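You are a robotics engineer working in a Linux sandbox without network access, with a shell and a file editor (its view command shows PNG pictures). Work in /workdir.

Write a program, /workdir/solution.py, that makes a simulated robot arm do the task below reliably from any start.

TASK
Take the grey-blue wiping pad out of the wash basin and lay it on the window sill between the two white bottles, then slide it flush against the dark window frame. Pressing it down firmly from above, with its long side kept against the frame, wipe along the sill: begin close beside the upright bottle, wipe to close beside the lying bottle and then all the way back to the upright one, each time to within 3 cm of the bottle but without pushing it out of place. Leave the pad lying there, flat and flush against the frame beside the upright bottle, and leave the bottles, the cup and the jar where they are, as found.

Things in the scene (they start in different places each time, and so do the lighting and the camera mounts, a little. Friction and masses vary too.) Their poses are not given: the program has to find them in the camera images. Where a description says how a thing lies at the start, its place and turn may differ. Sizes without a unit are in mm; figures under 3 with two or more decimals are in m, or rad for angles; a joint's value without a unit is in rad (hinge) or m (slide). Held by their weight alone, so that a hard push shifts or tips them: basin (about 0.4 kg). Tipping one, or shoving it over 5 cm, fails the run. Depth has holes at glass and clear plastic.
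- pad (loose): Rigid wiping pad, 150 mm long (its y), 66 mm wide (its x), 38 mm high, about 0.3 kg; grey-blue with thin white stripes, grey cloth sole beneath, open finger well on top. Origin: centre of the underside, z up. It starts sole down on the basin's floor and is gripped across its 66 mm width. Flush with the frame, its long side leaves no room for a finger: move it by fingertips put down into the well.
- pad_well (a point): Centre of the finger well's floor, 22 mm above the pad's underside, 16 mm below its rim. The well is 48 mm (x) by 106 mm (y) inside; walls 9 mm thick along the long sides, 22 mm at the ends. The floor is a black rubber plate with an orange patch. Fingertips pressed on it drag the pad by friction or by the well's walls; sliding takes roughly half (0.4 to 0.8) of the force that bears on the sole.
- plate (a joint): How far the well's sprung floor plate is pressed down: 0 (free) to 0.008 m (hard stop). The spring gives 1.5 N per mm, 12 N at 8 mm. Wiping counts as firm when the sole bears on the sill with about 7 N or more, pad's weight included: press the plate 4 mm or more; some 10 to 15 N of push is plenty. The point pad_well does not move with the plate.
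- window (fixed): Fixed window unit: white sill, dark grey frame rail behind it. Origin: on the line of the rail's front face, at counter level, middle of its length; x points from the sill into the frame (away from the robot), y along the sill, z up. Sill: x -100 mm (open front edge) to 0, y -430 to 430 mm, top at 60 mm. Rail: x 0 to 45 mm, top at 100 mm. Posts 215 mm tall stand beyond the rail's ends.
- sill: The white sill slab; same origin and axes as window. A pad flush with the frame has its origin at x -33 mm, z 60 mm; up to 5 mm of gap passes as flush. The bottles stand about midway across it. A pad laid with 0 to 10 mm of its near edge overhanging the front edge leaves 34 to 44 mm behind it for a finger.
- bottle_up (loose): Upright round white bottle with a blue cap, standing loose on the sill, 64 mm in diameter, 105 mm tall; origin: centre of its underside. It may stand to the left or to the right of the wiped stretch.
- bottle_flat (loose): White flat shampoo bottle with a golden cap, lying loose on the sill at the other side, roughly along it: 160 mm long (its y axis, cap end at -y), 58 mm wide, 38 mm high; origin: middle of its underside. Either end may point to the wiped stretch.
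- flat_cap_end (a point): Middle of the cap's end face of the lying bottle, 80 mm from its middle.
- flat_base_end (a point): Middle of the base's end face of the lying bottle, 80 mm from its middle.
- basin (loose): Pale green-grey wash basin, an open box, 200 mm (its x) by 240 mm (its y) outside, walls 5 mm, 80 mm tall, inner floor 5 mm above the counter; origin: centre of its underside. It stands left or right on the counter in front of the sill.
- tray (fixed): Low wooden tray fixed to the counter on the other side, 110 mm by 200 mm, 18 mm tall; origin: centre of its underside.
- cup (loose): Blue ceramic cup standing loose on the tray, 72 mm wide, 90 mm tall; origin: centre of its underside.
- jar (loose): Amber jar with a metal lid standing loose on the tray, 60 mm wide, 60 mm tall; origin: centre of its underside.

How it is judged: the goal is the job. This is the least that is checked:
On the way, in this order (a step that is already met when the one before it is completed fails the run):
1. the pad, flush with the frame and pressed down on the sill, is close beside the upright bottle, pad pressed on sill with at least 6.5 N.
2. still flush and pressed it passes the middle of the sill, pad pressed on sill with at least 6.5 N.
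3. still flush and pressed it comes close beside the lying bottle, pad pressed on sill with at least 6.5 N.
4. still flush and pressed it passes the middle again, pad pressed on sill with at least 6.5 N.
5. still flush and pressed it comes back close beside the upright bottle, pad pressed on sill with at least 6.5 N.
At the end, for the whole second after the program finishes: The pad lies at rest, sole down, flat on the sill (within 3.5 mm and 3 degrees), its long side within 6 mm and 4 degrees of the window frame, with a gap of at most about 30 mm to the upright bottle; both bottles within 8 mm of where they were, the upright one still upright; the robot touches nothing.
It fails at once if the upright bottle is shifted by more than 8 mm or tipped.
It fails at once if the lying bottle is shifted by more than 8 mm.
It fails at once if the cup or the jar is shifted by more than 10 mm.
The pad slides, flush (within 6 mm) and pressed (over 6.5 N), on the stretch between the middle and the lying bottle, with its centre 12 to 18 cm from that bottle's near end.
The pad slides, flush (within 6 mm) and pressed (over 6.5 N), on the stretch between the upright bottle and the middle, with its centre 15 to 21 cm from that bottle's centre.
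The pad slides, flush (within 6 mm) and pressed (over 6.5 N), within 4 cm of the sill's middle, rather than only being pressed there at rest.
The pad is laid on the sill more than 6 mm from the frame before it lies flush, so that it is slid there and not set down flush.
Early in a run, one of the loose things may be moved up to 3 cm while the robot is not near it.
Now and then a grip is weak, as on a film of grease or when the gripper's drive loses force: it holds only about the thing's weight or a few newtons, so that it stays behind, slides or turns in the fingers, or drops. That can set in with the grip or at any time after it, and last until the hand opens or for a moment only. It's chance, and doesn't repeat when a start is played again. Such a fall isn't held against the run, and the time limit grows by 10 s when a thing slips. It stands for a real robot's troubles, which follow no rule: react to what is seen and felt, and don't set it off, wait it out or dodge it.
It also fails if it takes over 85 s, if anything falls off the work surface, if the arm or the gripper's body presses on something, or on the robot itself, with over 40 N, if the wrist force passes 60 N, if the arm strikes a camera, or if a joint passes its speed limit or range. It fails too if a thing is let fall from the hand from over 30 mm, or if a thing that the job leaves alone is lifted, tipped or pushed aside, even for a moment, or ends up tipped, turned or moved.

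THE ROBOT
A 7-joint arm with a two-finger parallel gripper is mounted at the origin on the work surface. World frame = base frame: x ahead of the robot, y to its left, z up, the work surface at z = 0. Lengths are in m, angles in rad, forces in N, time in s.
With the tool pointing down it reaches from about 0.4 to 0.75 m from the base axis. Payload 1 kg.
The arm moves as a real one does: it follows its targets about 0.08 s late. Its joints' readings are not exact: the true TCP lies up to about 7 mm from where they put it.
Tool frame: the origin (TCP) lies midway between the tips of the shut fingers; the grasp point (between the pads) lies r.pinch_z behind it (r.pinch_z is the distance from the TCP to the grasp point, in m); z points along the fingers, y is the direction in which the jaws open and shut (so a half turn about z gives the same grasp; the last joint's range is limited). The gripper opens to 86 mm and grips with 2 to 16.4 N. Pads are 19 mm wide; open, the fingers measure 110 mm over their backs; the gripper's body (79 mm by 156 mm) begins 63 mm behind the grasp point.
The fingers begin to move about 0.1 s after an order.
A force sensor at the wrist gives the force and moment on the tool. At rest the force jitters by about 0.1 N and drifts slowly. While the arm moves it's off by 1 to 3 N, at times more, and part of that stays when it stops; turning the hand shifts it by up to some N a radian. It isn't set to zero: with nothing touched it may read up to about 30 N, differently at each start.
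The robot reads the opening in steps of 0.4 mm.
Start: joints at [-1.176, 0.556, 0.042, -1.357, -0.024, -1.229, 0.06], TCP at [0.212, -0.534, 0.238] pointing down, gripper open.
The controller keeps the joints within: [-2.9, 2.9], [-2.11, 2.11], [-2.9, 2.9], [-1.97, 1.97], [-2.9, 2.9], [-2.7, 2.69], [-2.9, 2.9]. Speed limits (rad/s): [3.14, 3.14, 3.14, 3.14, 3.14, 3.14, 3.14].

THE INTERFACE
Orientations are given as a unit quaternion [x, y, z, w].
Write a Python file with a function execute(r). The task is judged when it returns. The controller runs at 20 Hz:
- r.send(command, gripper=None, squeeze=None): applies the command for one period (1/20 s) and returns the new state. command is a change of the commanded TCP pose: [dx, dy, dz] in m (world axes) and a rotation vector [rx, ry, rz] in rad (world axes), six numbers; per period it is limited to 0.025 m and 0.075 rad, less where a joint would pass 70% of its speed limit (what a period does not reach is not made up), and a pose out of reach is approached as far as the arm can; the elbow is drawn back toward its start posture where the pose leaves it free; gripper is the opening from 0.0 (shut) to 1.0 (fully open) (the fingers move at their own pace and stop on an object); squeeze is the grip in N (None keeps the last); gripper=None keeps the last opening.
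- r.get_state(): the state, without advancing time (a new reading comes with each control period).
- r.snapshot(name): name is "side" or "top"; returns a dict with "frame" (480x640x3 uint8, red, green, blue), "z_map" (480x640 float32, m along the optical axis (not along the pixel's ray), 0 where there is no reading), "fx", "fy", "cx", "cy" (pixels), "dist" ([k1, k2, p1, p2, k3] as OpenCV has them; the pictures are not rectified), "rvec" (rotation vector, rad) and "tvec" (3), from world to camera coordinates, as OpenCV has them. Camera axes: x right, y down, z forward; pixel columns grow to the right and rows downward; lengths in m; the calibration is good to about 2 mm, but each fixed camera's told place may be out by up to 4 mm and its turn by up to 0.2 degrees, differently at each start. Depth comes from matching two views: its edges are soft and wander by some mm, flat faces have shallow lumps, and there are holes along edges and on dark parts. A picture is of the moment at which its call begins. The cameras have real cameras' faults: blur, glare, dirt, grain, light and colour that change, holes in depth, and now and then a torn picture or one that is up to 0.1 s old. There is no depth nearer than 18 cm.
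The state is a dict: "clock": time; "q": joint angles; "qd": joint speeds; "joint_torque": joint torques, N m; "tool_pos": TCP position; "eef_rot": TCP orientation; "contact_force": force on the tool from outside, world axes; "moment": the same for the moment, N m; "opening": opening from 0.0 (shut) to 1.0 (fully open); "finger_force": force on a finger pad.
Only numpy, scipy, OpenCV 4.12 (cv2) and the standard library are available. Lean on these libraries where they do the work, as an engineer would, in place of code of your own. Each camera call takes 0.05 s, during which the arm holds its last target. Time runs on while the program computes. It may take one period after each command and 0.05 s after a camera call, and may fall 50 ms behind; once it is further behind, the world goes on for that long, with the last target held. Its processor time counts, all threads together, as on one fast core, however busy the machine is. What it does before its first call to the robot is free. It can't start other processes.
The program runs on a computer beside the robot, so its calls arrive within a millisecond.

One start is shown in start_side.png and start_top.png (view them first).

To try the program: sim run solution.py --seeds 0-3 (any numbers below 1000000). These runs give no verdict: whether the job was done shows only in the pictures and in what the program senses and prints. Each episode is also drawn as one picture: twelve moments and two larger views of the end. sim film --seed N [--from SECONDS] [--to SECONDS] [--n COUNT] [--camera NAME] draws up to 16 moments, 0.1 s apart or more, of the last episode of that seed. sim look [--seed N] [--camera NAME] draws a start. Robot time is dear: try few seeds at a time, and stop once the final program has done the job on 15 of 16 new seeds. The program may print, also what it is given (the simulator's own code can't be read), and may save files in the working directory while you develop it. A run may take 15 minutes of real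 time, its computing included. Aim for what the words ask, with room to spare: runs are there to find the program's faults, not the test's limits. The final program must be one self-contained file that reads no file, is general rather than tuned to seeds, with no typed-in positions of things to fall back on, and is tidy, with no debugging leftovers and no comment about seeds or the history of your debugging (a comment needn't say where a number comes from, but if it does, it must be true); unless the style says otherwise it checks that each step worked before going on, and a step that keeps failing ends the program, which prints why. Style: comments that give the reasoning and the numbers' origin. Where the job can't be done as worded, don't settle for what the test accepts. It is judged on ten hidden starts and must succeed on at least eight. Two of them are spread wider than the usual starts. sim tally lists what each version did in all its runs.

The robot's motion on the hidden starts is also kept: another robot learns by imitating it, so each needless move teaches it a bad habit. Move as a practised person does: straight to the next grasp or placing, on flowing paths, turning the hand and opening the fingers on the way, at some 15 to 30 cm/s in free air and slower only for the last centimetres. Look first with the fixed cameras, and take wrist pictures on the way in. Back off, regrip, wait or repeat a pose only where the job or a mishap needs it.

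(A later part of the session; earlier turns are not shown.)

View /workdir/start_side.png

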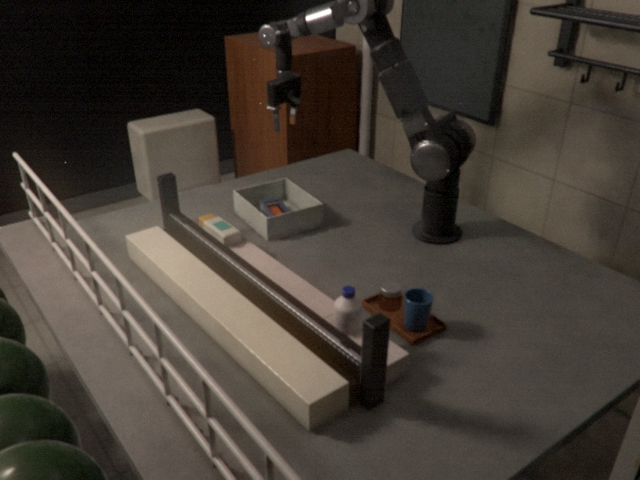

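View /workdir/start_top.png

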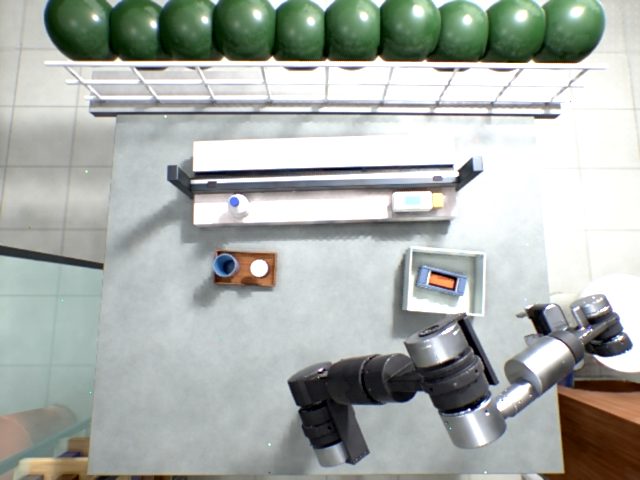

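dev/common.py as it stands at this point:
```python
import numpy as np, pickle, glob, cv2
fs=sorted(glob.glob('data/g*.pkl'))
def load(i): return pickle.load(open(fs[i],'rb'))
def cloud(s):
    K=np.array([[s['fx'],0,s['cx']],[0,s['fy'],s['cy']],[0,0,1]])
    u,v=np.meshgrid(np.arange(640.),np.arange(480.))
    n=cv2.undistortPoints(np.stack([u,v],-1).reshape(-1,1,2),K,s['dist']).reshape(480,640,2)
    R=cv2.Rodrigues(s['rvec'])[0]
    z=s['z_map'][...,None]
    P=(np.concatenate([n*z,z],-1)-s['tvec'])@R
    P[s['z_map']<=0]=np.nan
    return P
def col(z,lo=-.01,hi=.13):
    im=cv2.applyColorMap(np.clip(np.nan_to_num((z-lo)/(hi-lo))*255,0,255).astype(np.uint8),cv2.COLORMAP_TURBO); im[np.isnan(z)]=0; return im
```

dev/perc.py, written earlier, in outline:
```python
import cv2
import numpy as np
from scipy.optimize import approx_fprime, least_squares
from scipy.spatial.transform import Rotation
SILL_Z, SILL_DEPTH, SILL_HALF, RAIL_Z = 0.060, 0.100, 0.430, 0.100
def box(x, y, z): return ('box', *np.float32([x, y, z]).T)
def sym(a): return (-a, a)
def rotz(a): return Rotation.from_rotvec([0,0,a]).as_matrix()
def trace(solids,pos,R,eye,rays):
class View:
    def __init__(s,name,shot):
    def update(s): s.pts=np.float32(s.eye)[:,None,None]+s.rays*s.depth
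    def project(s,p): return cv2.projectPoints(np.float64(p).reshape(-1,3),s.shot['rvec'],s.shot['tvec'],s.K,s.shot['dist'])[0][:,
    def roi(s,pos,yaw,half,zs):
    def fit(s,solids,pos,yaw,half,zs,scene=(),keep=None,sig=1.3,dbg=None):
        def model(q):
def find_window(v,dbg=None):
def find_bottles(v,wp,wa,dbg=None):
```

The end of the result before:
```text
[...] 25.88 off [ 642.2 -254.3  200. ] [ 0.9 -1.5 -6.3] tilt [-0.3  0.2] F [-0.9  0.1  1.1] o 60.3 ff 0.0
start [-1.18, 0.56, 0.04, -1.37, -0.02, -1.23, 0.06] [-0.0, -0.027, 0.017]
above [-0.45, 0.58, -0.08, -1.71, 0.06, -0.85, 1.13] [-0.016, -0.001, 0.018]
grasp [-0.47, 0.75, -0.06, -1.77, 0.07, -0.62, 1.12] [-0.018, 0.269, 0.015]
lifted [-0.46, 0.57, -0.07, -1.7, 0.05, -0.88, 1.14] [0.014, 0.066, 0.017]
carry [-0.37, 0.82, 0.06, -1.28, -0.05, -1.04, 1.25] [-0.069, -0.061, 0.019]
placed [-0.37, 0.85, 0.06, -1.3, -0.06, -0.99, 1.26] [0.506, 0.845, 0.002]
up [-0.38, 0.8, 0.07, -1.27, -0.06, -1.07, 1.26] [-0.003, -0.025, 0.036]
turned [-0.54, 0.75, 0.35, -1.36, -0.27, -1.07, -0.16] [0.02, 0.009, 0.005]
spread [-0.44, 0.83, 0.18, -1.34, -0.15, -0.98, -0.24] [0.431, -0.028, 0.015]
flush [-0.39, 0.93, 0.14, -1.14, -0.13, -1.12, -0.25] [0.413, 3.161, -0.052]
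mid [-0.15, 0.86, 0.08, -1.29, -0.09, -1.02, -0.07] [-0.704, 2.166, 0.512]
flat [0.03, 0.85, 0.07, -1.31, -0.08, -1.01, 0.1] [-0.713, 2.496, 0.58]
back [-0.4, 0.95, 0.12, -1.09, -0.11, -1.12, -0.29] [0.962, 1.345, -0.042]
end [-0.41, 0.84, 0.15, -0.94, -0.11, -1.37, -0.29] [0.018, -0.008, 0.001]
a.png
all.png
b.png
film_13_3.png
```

```bash
cd /workdir; cat > dev/show2.py <<'E'
from common import *
log,shots=pickle.load(open('data/exp.pkl','rb'))
sel=[x for x in shots if x[0] in('above','grasp','lifted','placed','up','turned','flush','mid','flat','back')]
T=[np.hstack([cv2.resize(t['frame'][100:330,190:540,::-1],None,fx=1.5,fy=1.5),cv2.resize(s['frame'][130:360,120:440,::-1],None,fx=1.5,fy=1.5)]) for n,_,t,s in sel]
cv2.imwrite('pics/a.png',np.vstack([np.hstack(T[i:i+2]) for i in range(0,10,2)]))
E
python3 dev/show2.py
```

View /workdir/pics/a.png

View /workdir/pics/film_13_3.png

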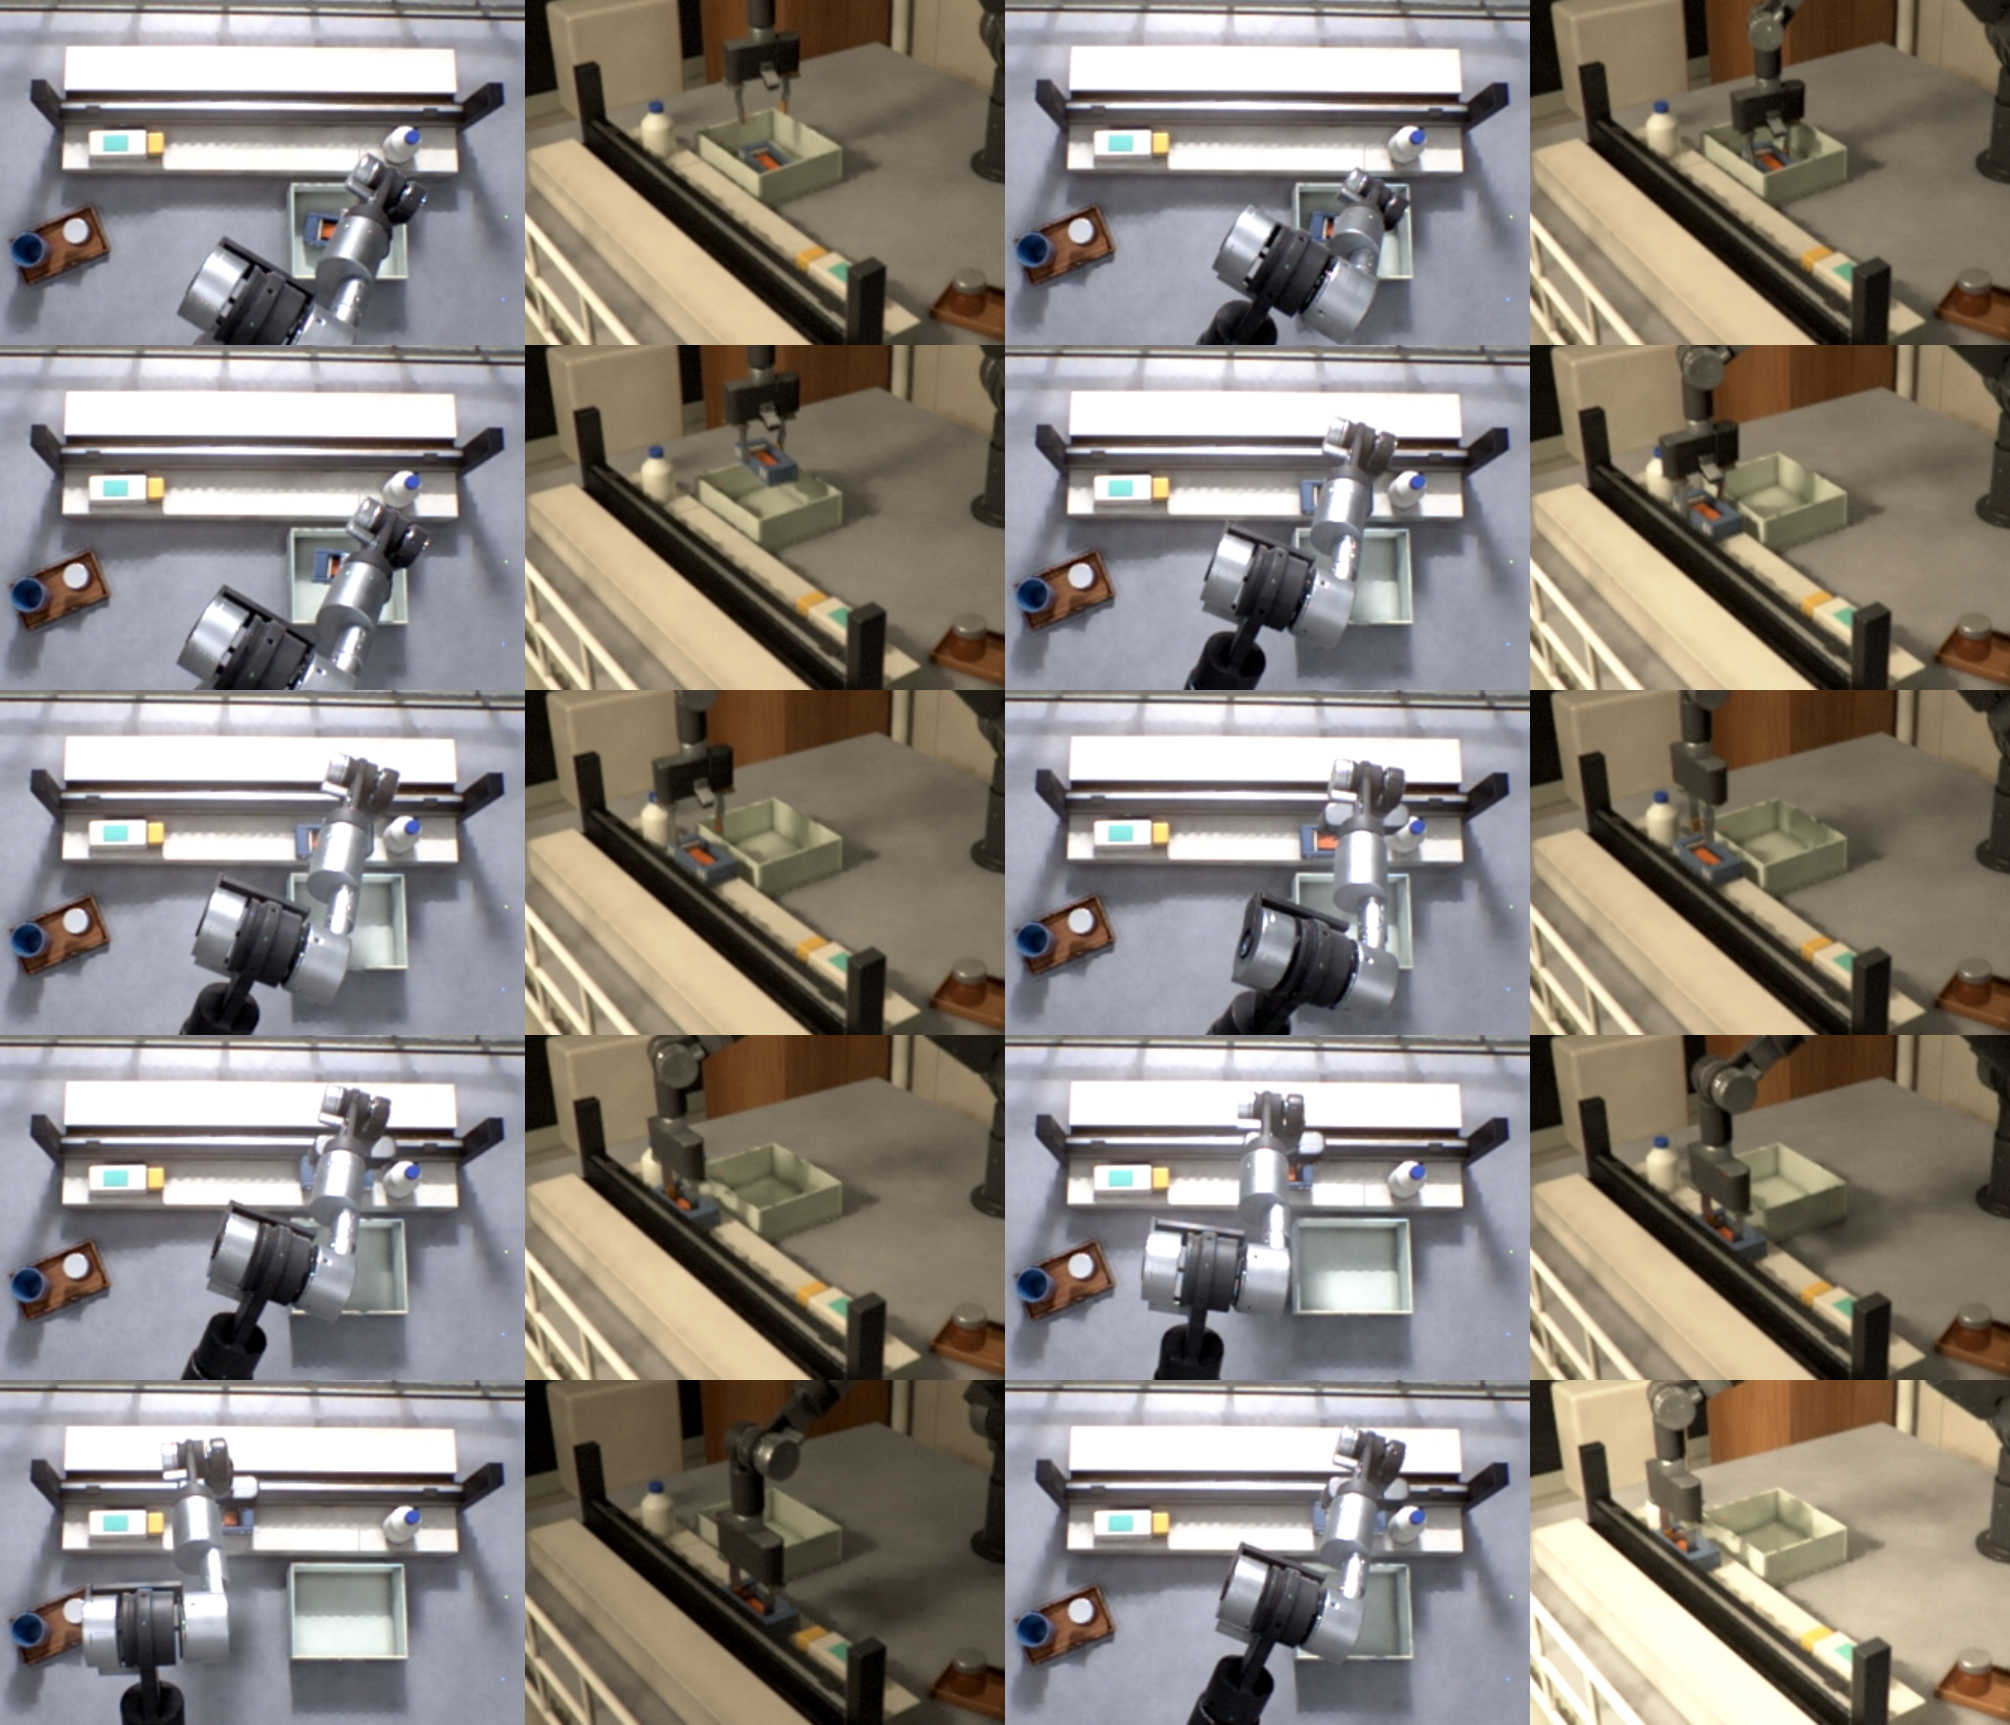

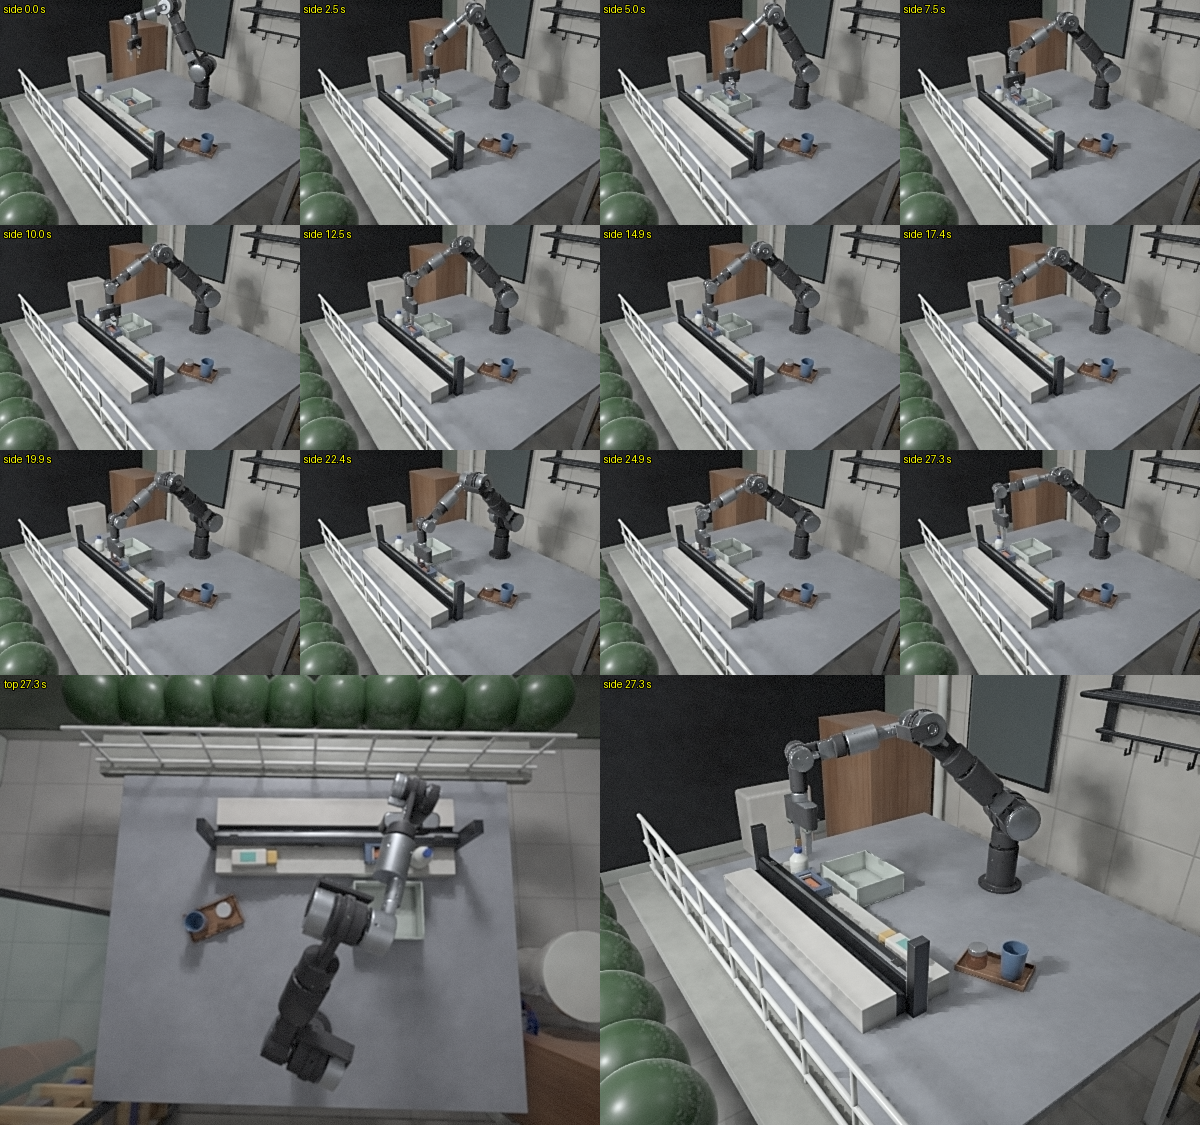

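```bash
cd /workdir; cat > dev/show2.py <<'E'
from common import *
from perc import *
log,shots=pickle.load(open('data/exp.pkl','rb'))
S={x[0]:x for x in shots}
r1=np.hstack([cv2.resize(S[n][3]['frame'][y:y+110,x:x+100,::-1],None,fx=5,fy=5,interpolation=cv2.INTER_CUBIC) for n,y,x in[('above',130,235),('grasp',160,235),('up',140,185),('flat',210,230)]])
def tp(n,x):
    v=View('top',S[n][2]); return cv2.resize(np.vstack([S[n][2]['frame'][165:225,x:x+100,::-1],col(v.pts[2,165:225,x:x+100],0,.2)]),None,fx=5,fy=5,interpolation=0)
r2=np.hstack([tp('up',370),tp('flush',370),tp('flat',270),tp('back',370)])
# tool-frame points
ims=[]
for ax in(0,1):
  im=np.zeros((600,1000,3),np.uint8)
  for n in('above','lifted','start','end','turned'):
    _,s,t,sd=S[n]
    for nm,sh,c in(('side',sd,(0,255,0)),('top',t,(255,100,100))):
        v=View(nm,sh); P=v.pts.reshape(3,-1).T; P=P[np.isfinite(P[:,0])]
        L=(P-s['tool_pos'])@Rotation.from_quat(s['eef_rot']).as_matrix(); L=L[(abs(L[:,:2])<.13).all(1)&(L[:,2]<0.0)&(L[:,2]>-.19)]
        im[(580+L[:,2]*3000).astype(int),(500+L[:,ax]*3000).astype(int)]=c
  im=cv2.dilate(im,np.ones((2,2)))
  for k in range(-5,6): cv2.line(im,(500+k*60,0),(500+k*60,600),(60,60,60) if k else (0,0,200))
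  for k in range(10): cv2.line(im,(0,580-k*60),(1000,580-k*60),(60,60,60))
  ims.append(im)
cv2.imwrite('pics/a.png',np.vstack([r1,r2,np.hstack(ims)]))
Q=np.array([s['q'] for _,_,s in log]);T=np.array([s['tool_pos'] for _,_,s in log])
def fk(q,p):
    R=np.eye(3);x=np.zeros(3)
    offs=[[0,0,p[0]],[0,0,0],[p[4],0,p[1]],[0,0,0],[p[5],0,p[2]],[0,0,0],[p[6],0,p[3]]]
    for a,ax,o in zip(q,[(0,0,1),(0,1,0),(0,0,1),(0,-1,0),(0,0,1),(0,-1,0),(0,0,1)],offs):
        if ax[2] and o[0] and o is offs[6]: x=x+R@o; continue
        if ax[2]: R=R@Rotation.from_rotvec(np.array(ax)*a).as_matrix(); x=x+R@o
        else: R=R@Rotation.from_rotvec(np.array(ax)*a).as_matrix()
    return x
o=least_squares(lambda p:np.concatenate([fk(q,p)-t for q,t in zip(Q[::8],T[::8])]),[.3,.4,.4,.3,.001,.001,.001]);print(o.x,abs(o.fun).max())
for q2 in np.arange(.1,.95,.1): print(fk([0,q2,0,-1.97,0,-(np.pi-q2-1.97),0],o.x))
E
python3 dev/show2.py
```

View /workdir/pics/a.png

```text
[ 0.79251438  0.54101652  0.3544311   0.895623   -0.04384986  0.02326101
  0.01022983] 0.030972019927386907
[0.30019301 0.         0.24948484]
[0.3338428  0.         0.21673277]
[0.36405473 0.         0.18078495]
[0.39052693 0.         0.14200056]
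[0.41299491 0.         0.10076711]
[0.43123416 0.         0.05749661]
[0.44506244 0.         0.0126214 ]
[ 0.4543416   0.         -0.03341015]
[ 0.45897892  0.         -0.08013811]
```

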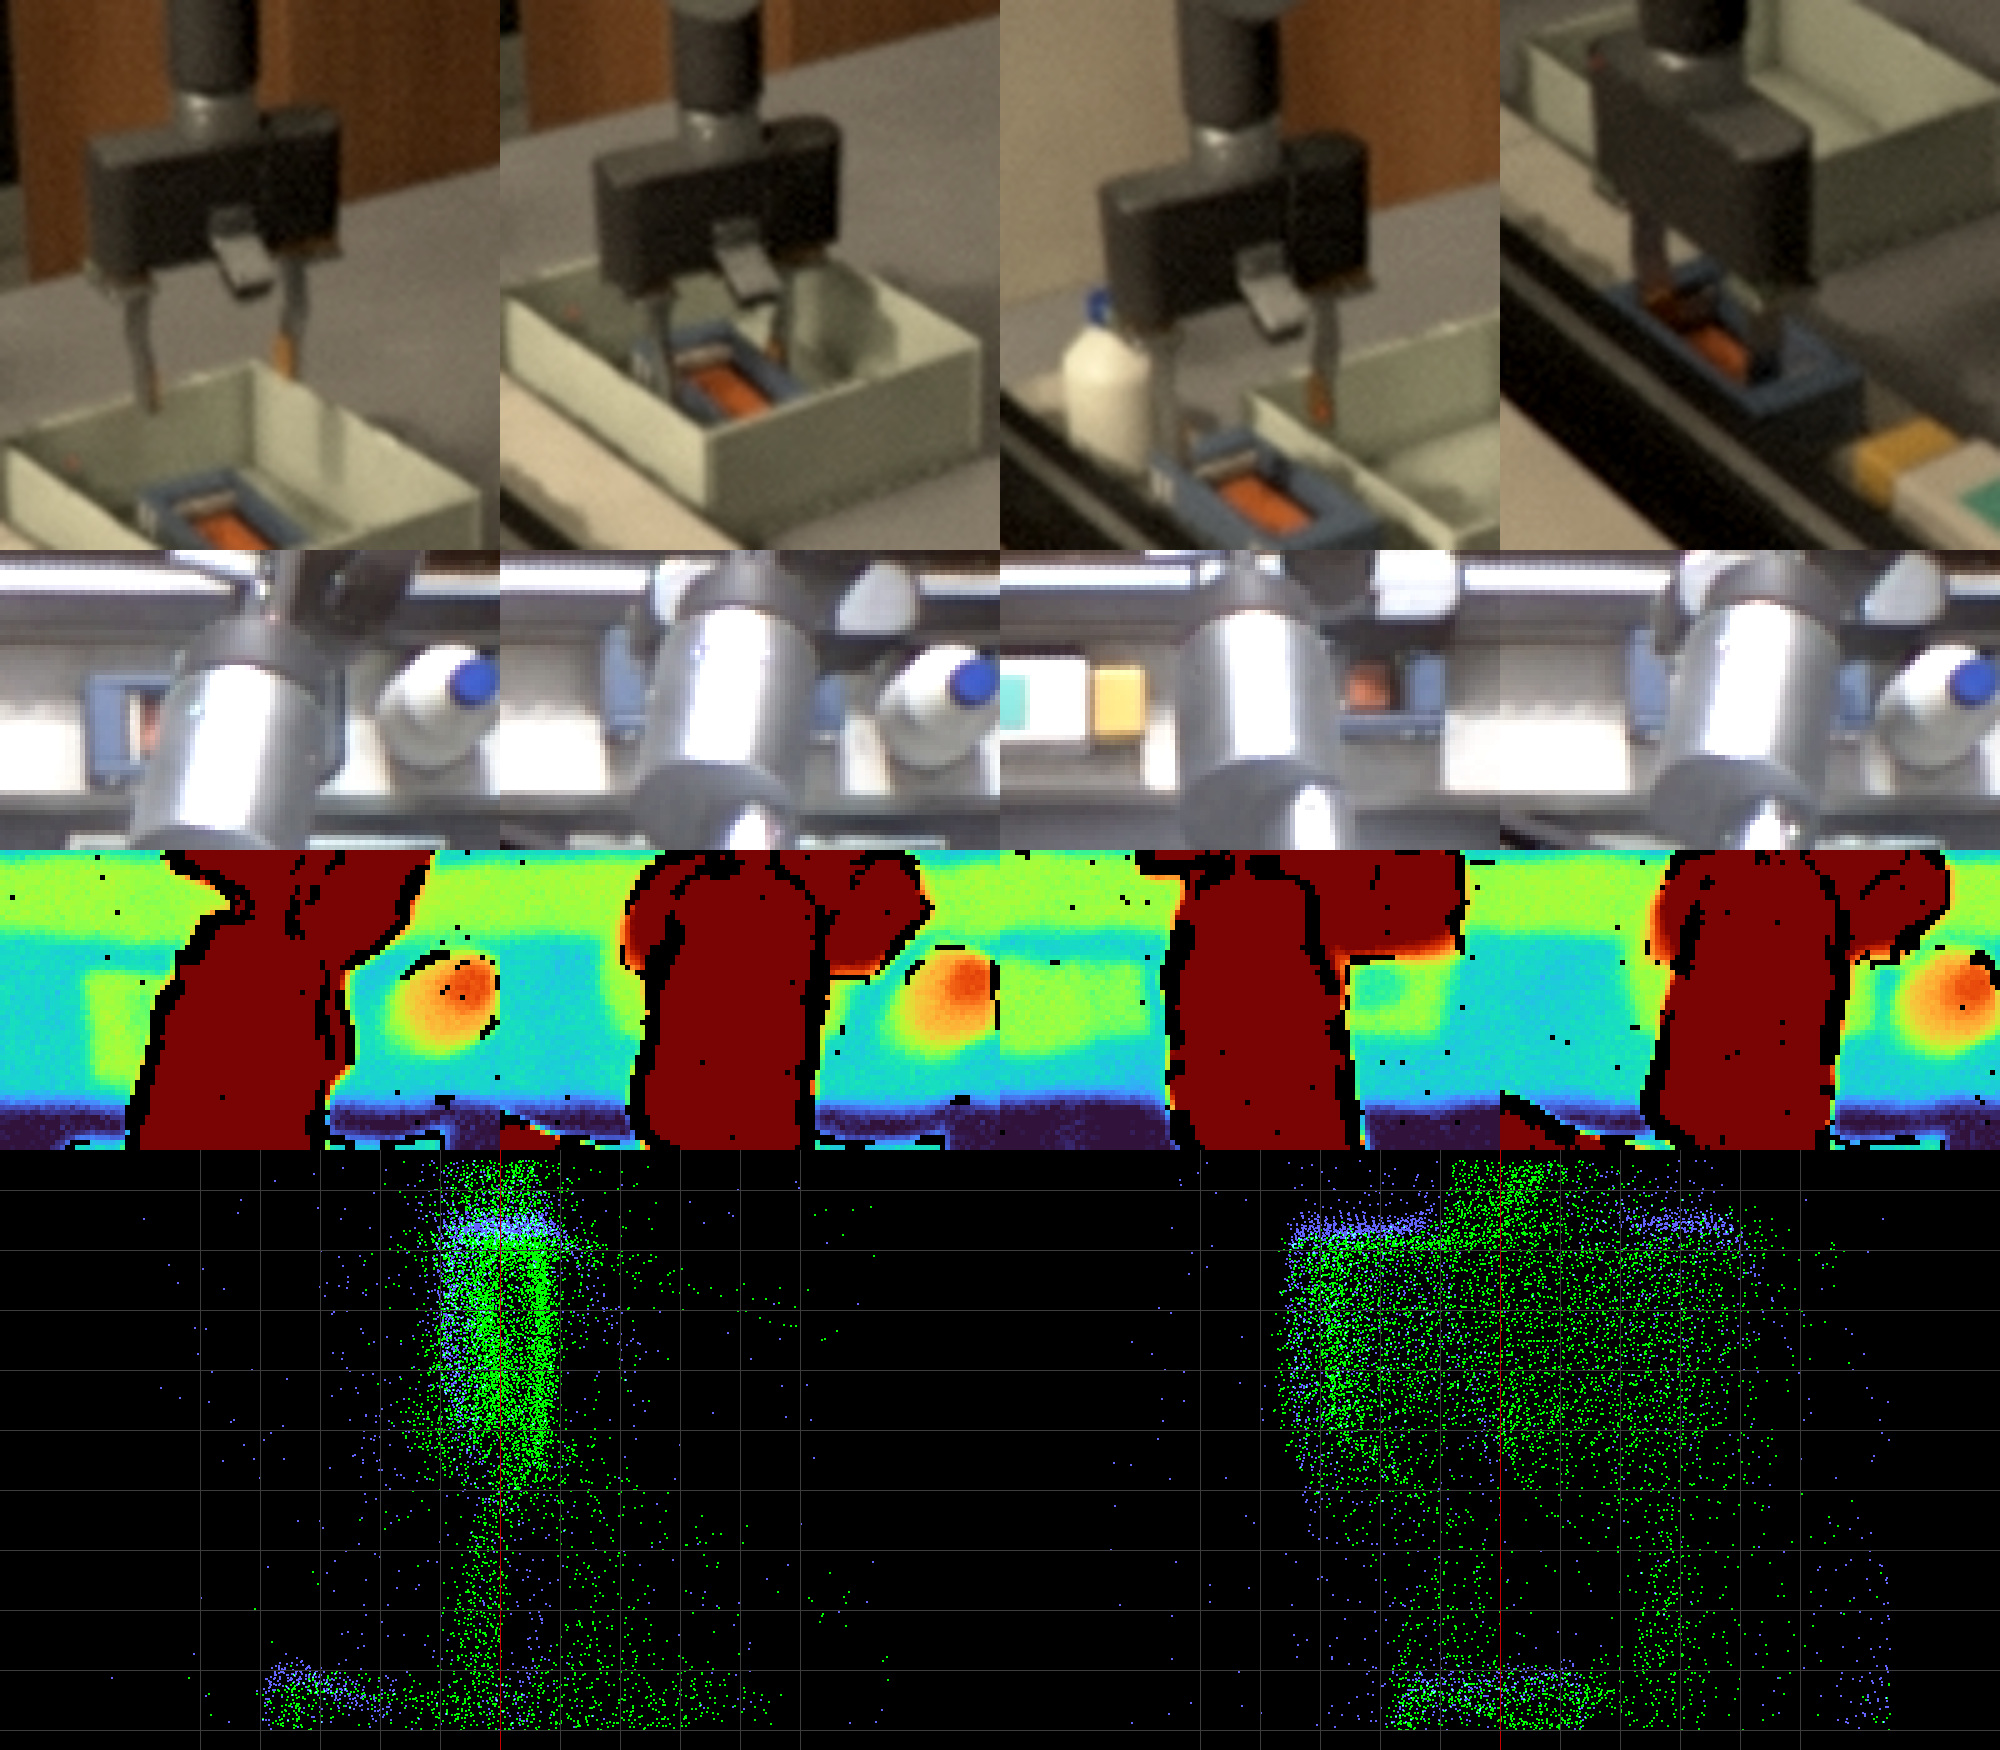

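```bash
cd /workdir; cat > dev/kin.py <<'E'
from common import *
from perc import *
import itertools
np.set_printoptions(precision=4,suppress=True,linewidth=200)
log,shots=pickle.load(open('data/exp.pkl','rb'))
Q=np.array([s['q'] for _,_,s in log]);T=np.array([s['tool_pos'] for _,_,s in log]);E=Rotation.from_quat([s['eef_rot'] for _,_,s in log])
def rots(Q,sg):
    R=Rotation.identity(len(Q));out=[R]
    for i,ax in enumerate([(0,0,1),(0,1,0),(0,0,sg[0]),(0,-1,0),(0,0,sg[1]),(0,-1,0),(0,0,sg[2])]):
        R=R*Rotation.from_rotvec(Q[:,i,None]*np.array(ax)); out.append(R)
    return out
sg=min(itertools.product([1,-1],repeat=3),key=lambda sg:(rots(Q,sg)[-1].inv()*E).as_matrix().std(0).sum())
print(sg,(rots(Q,sg)[-1].inv()*E).as_matrix().std(0).max())
des=lambda Q:np.concatenate([r.as_matrix() for r in rots(Q,sg)],2)
A=des(Q).reshape(-1,24); x=np.linalg.lstsq(A,T.ravel(),rcond=1e-4)[0]; print(x.reshape(-1,3),abs(A@x-T.ravel()).max())
for q4 in(-1.97,-1.9):
  q2=np.arange(.1,.95,.1); z=0*q2; print(des(np.c_[z,q2,z,z+q4,z,-(np.pi-q2+q4),z])@x)
E
python3 dev/kin.py
```

```text
(1, 1, 1) 1.4314377943460227e-16
[[-0.     -0.      0.1411]
 [-0.      0.0471  0.1411]
 [-0.      0.0471  0.2266]
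 [-0.     -0.0363  0.2266]
 [-0.     -0.0363  0.1759]
 [ 0.     -0.023   0.1759]
 [-0.     -0.023   0.1546]
 [ 0.     -0.      0.1546]] 7.771561172376096e-16
[[ 0.3542 -0.0241  0.2554]
 [ 0.3806 -0.0241  0.2186]
 [ 0.4032 -0.0241  0.1794]
 [ 0.4218 -0.0241  0.1381]
 [ 0.4362 -0.0241  0.0952]
 [ 0.4462 -0.0241  0.051 ]
 [ 0.4518 -0.0241  0.0061]
 [ 0.4528 -0.0241 -0.0392]
 [ 0.4493 -0.0241 -0.0843]]
[[ 0.3652 -0.0241  0.2774]
 [ 0.3938 -0.0241  0.2395]
 [ 0.4184 -0.0241  0.1988]
 [ 0.4388 -0.0241  0.1559]
 [ 0.4549 -0.0241  0.1112]
 [ 0.4664 -0.0241  0.0651]
 [ 0.4733 -0.0241  0.0181]
 [ 0.4754 -0.0241 -0.0294]
 [ 0.4728 -0.0241 -0.0769]]
```

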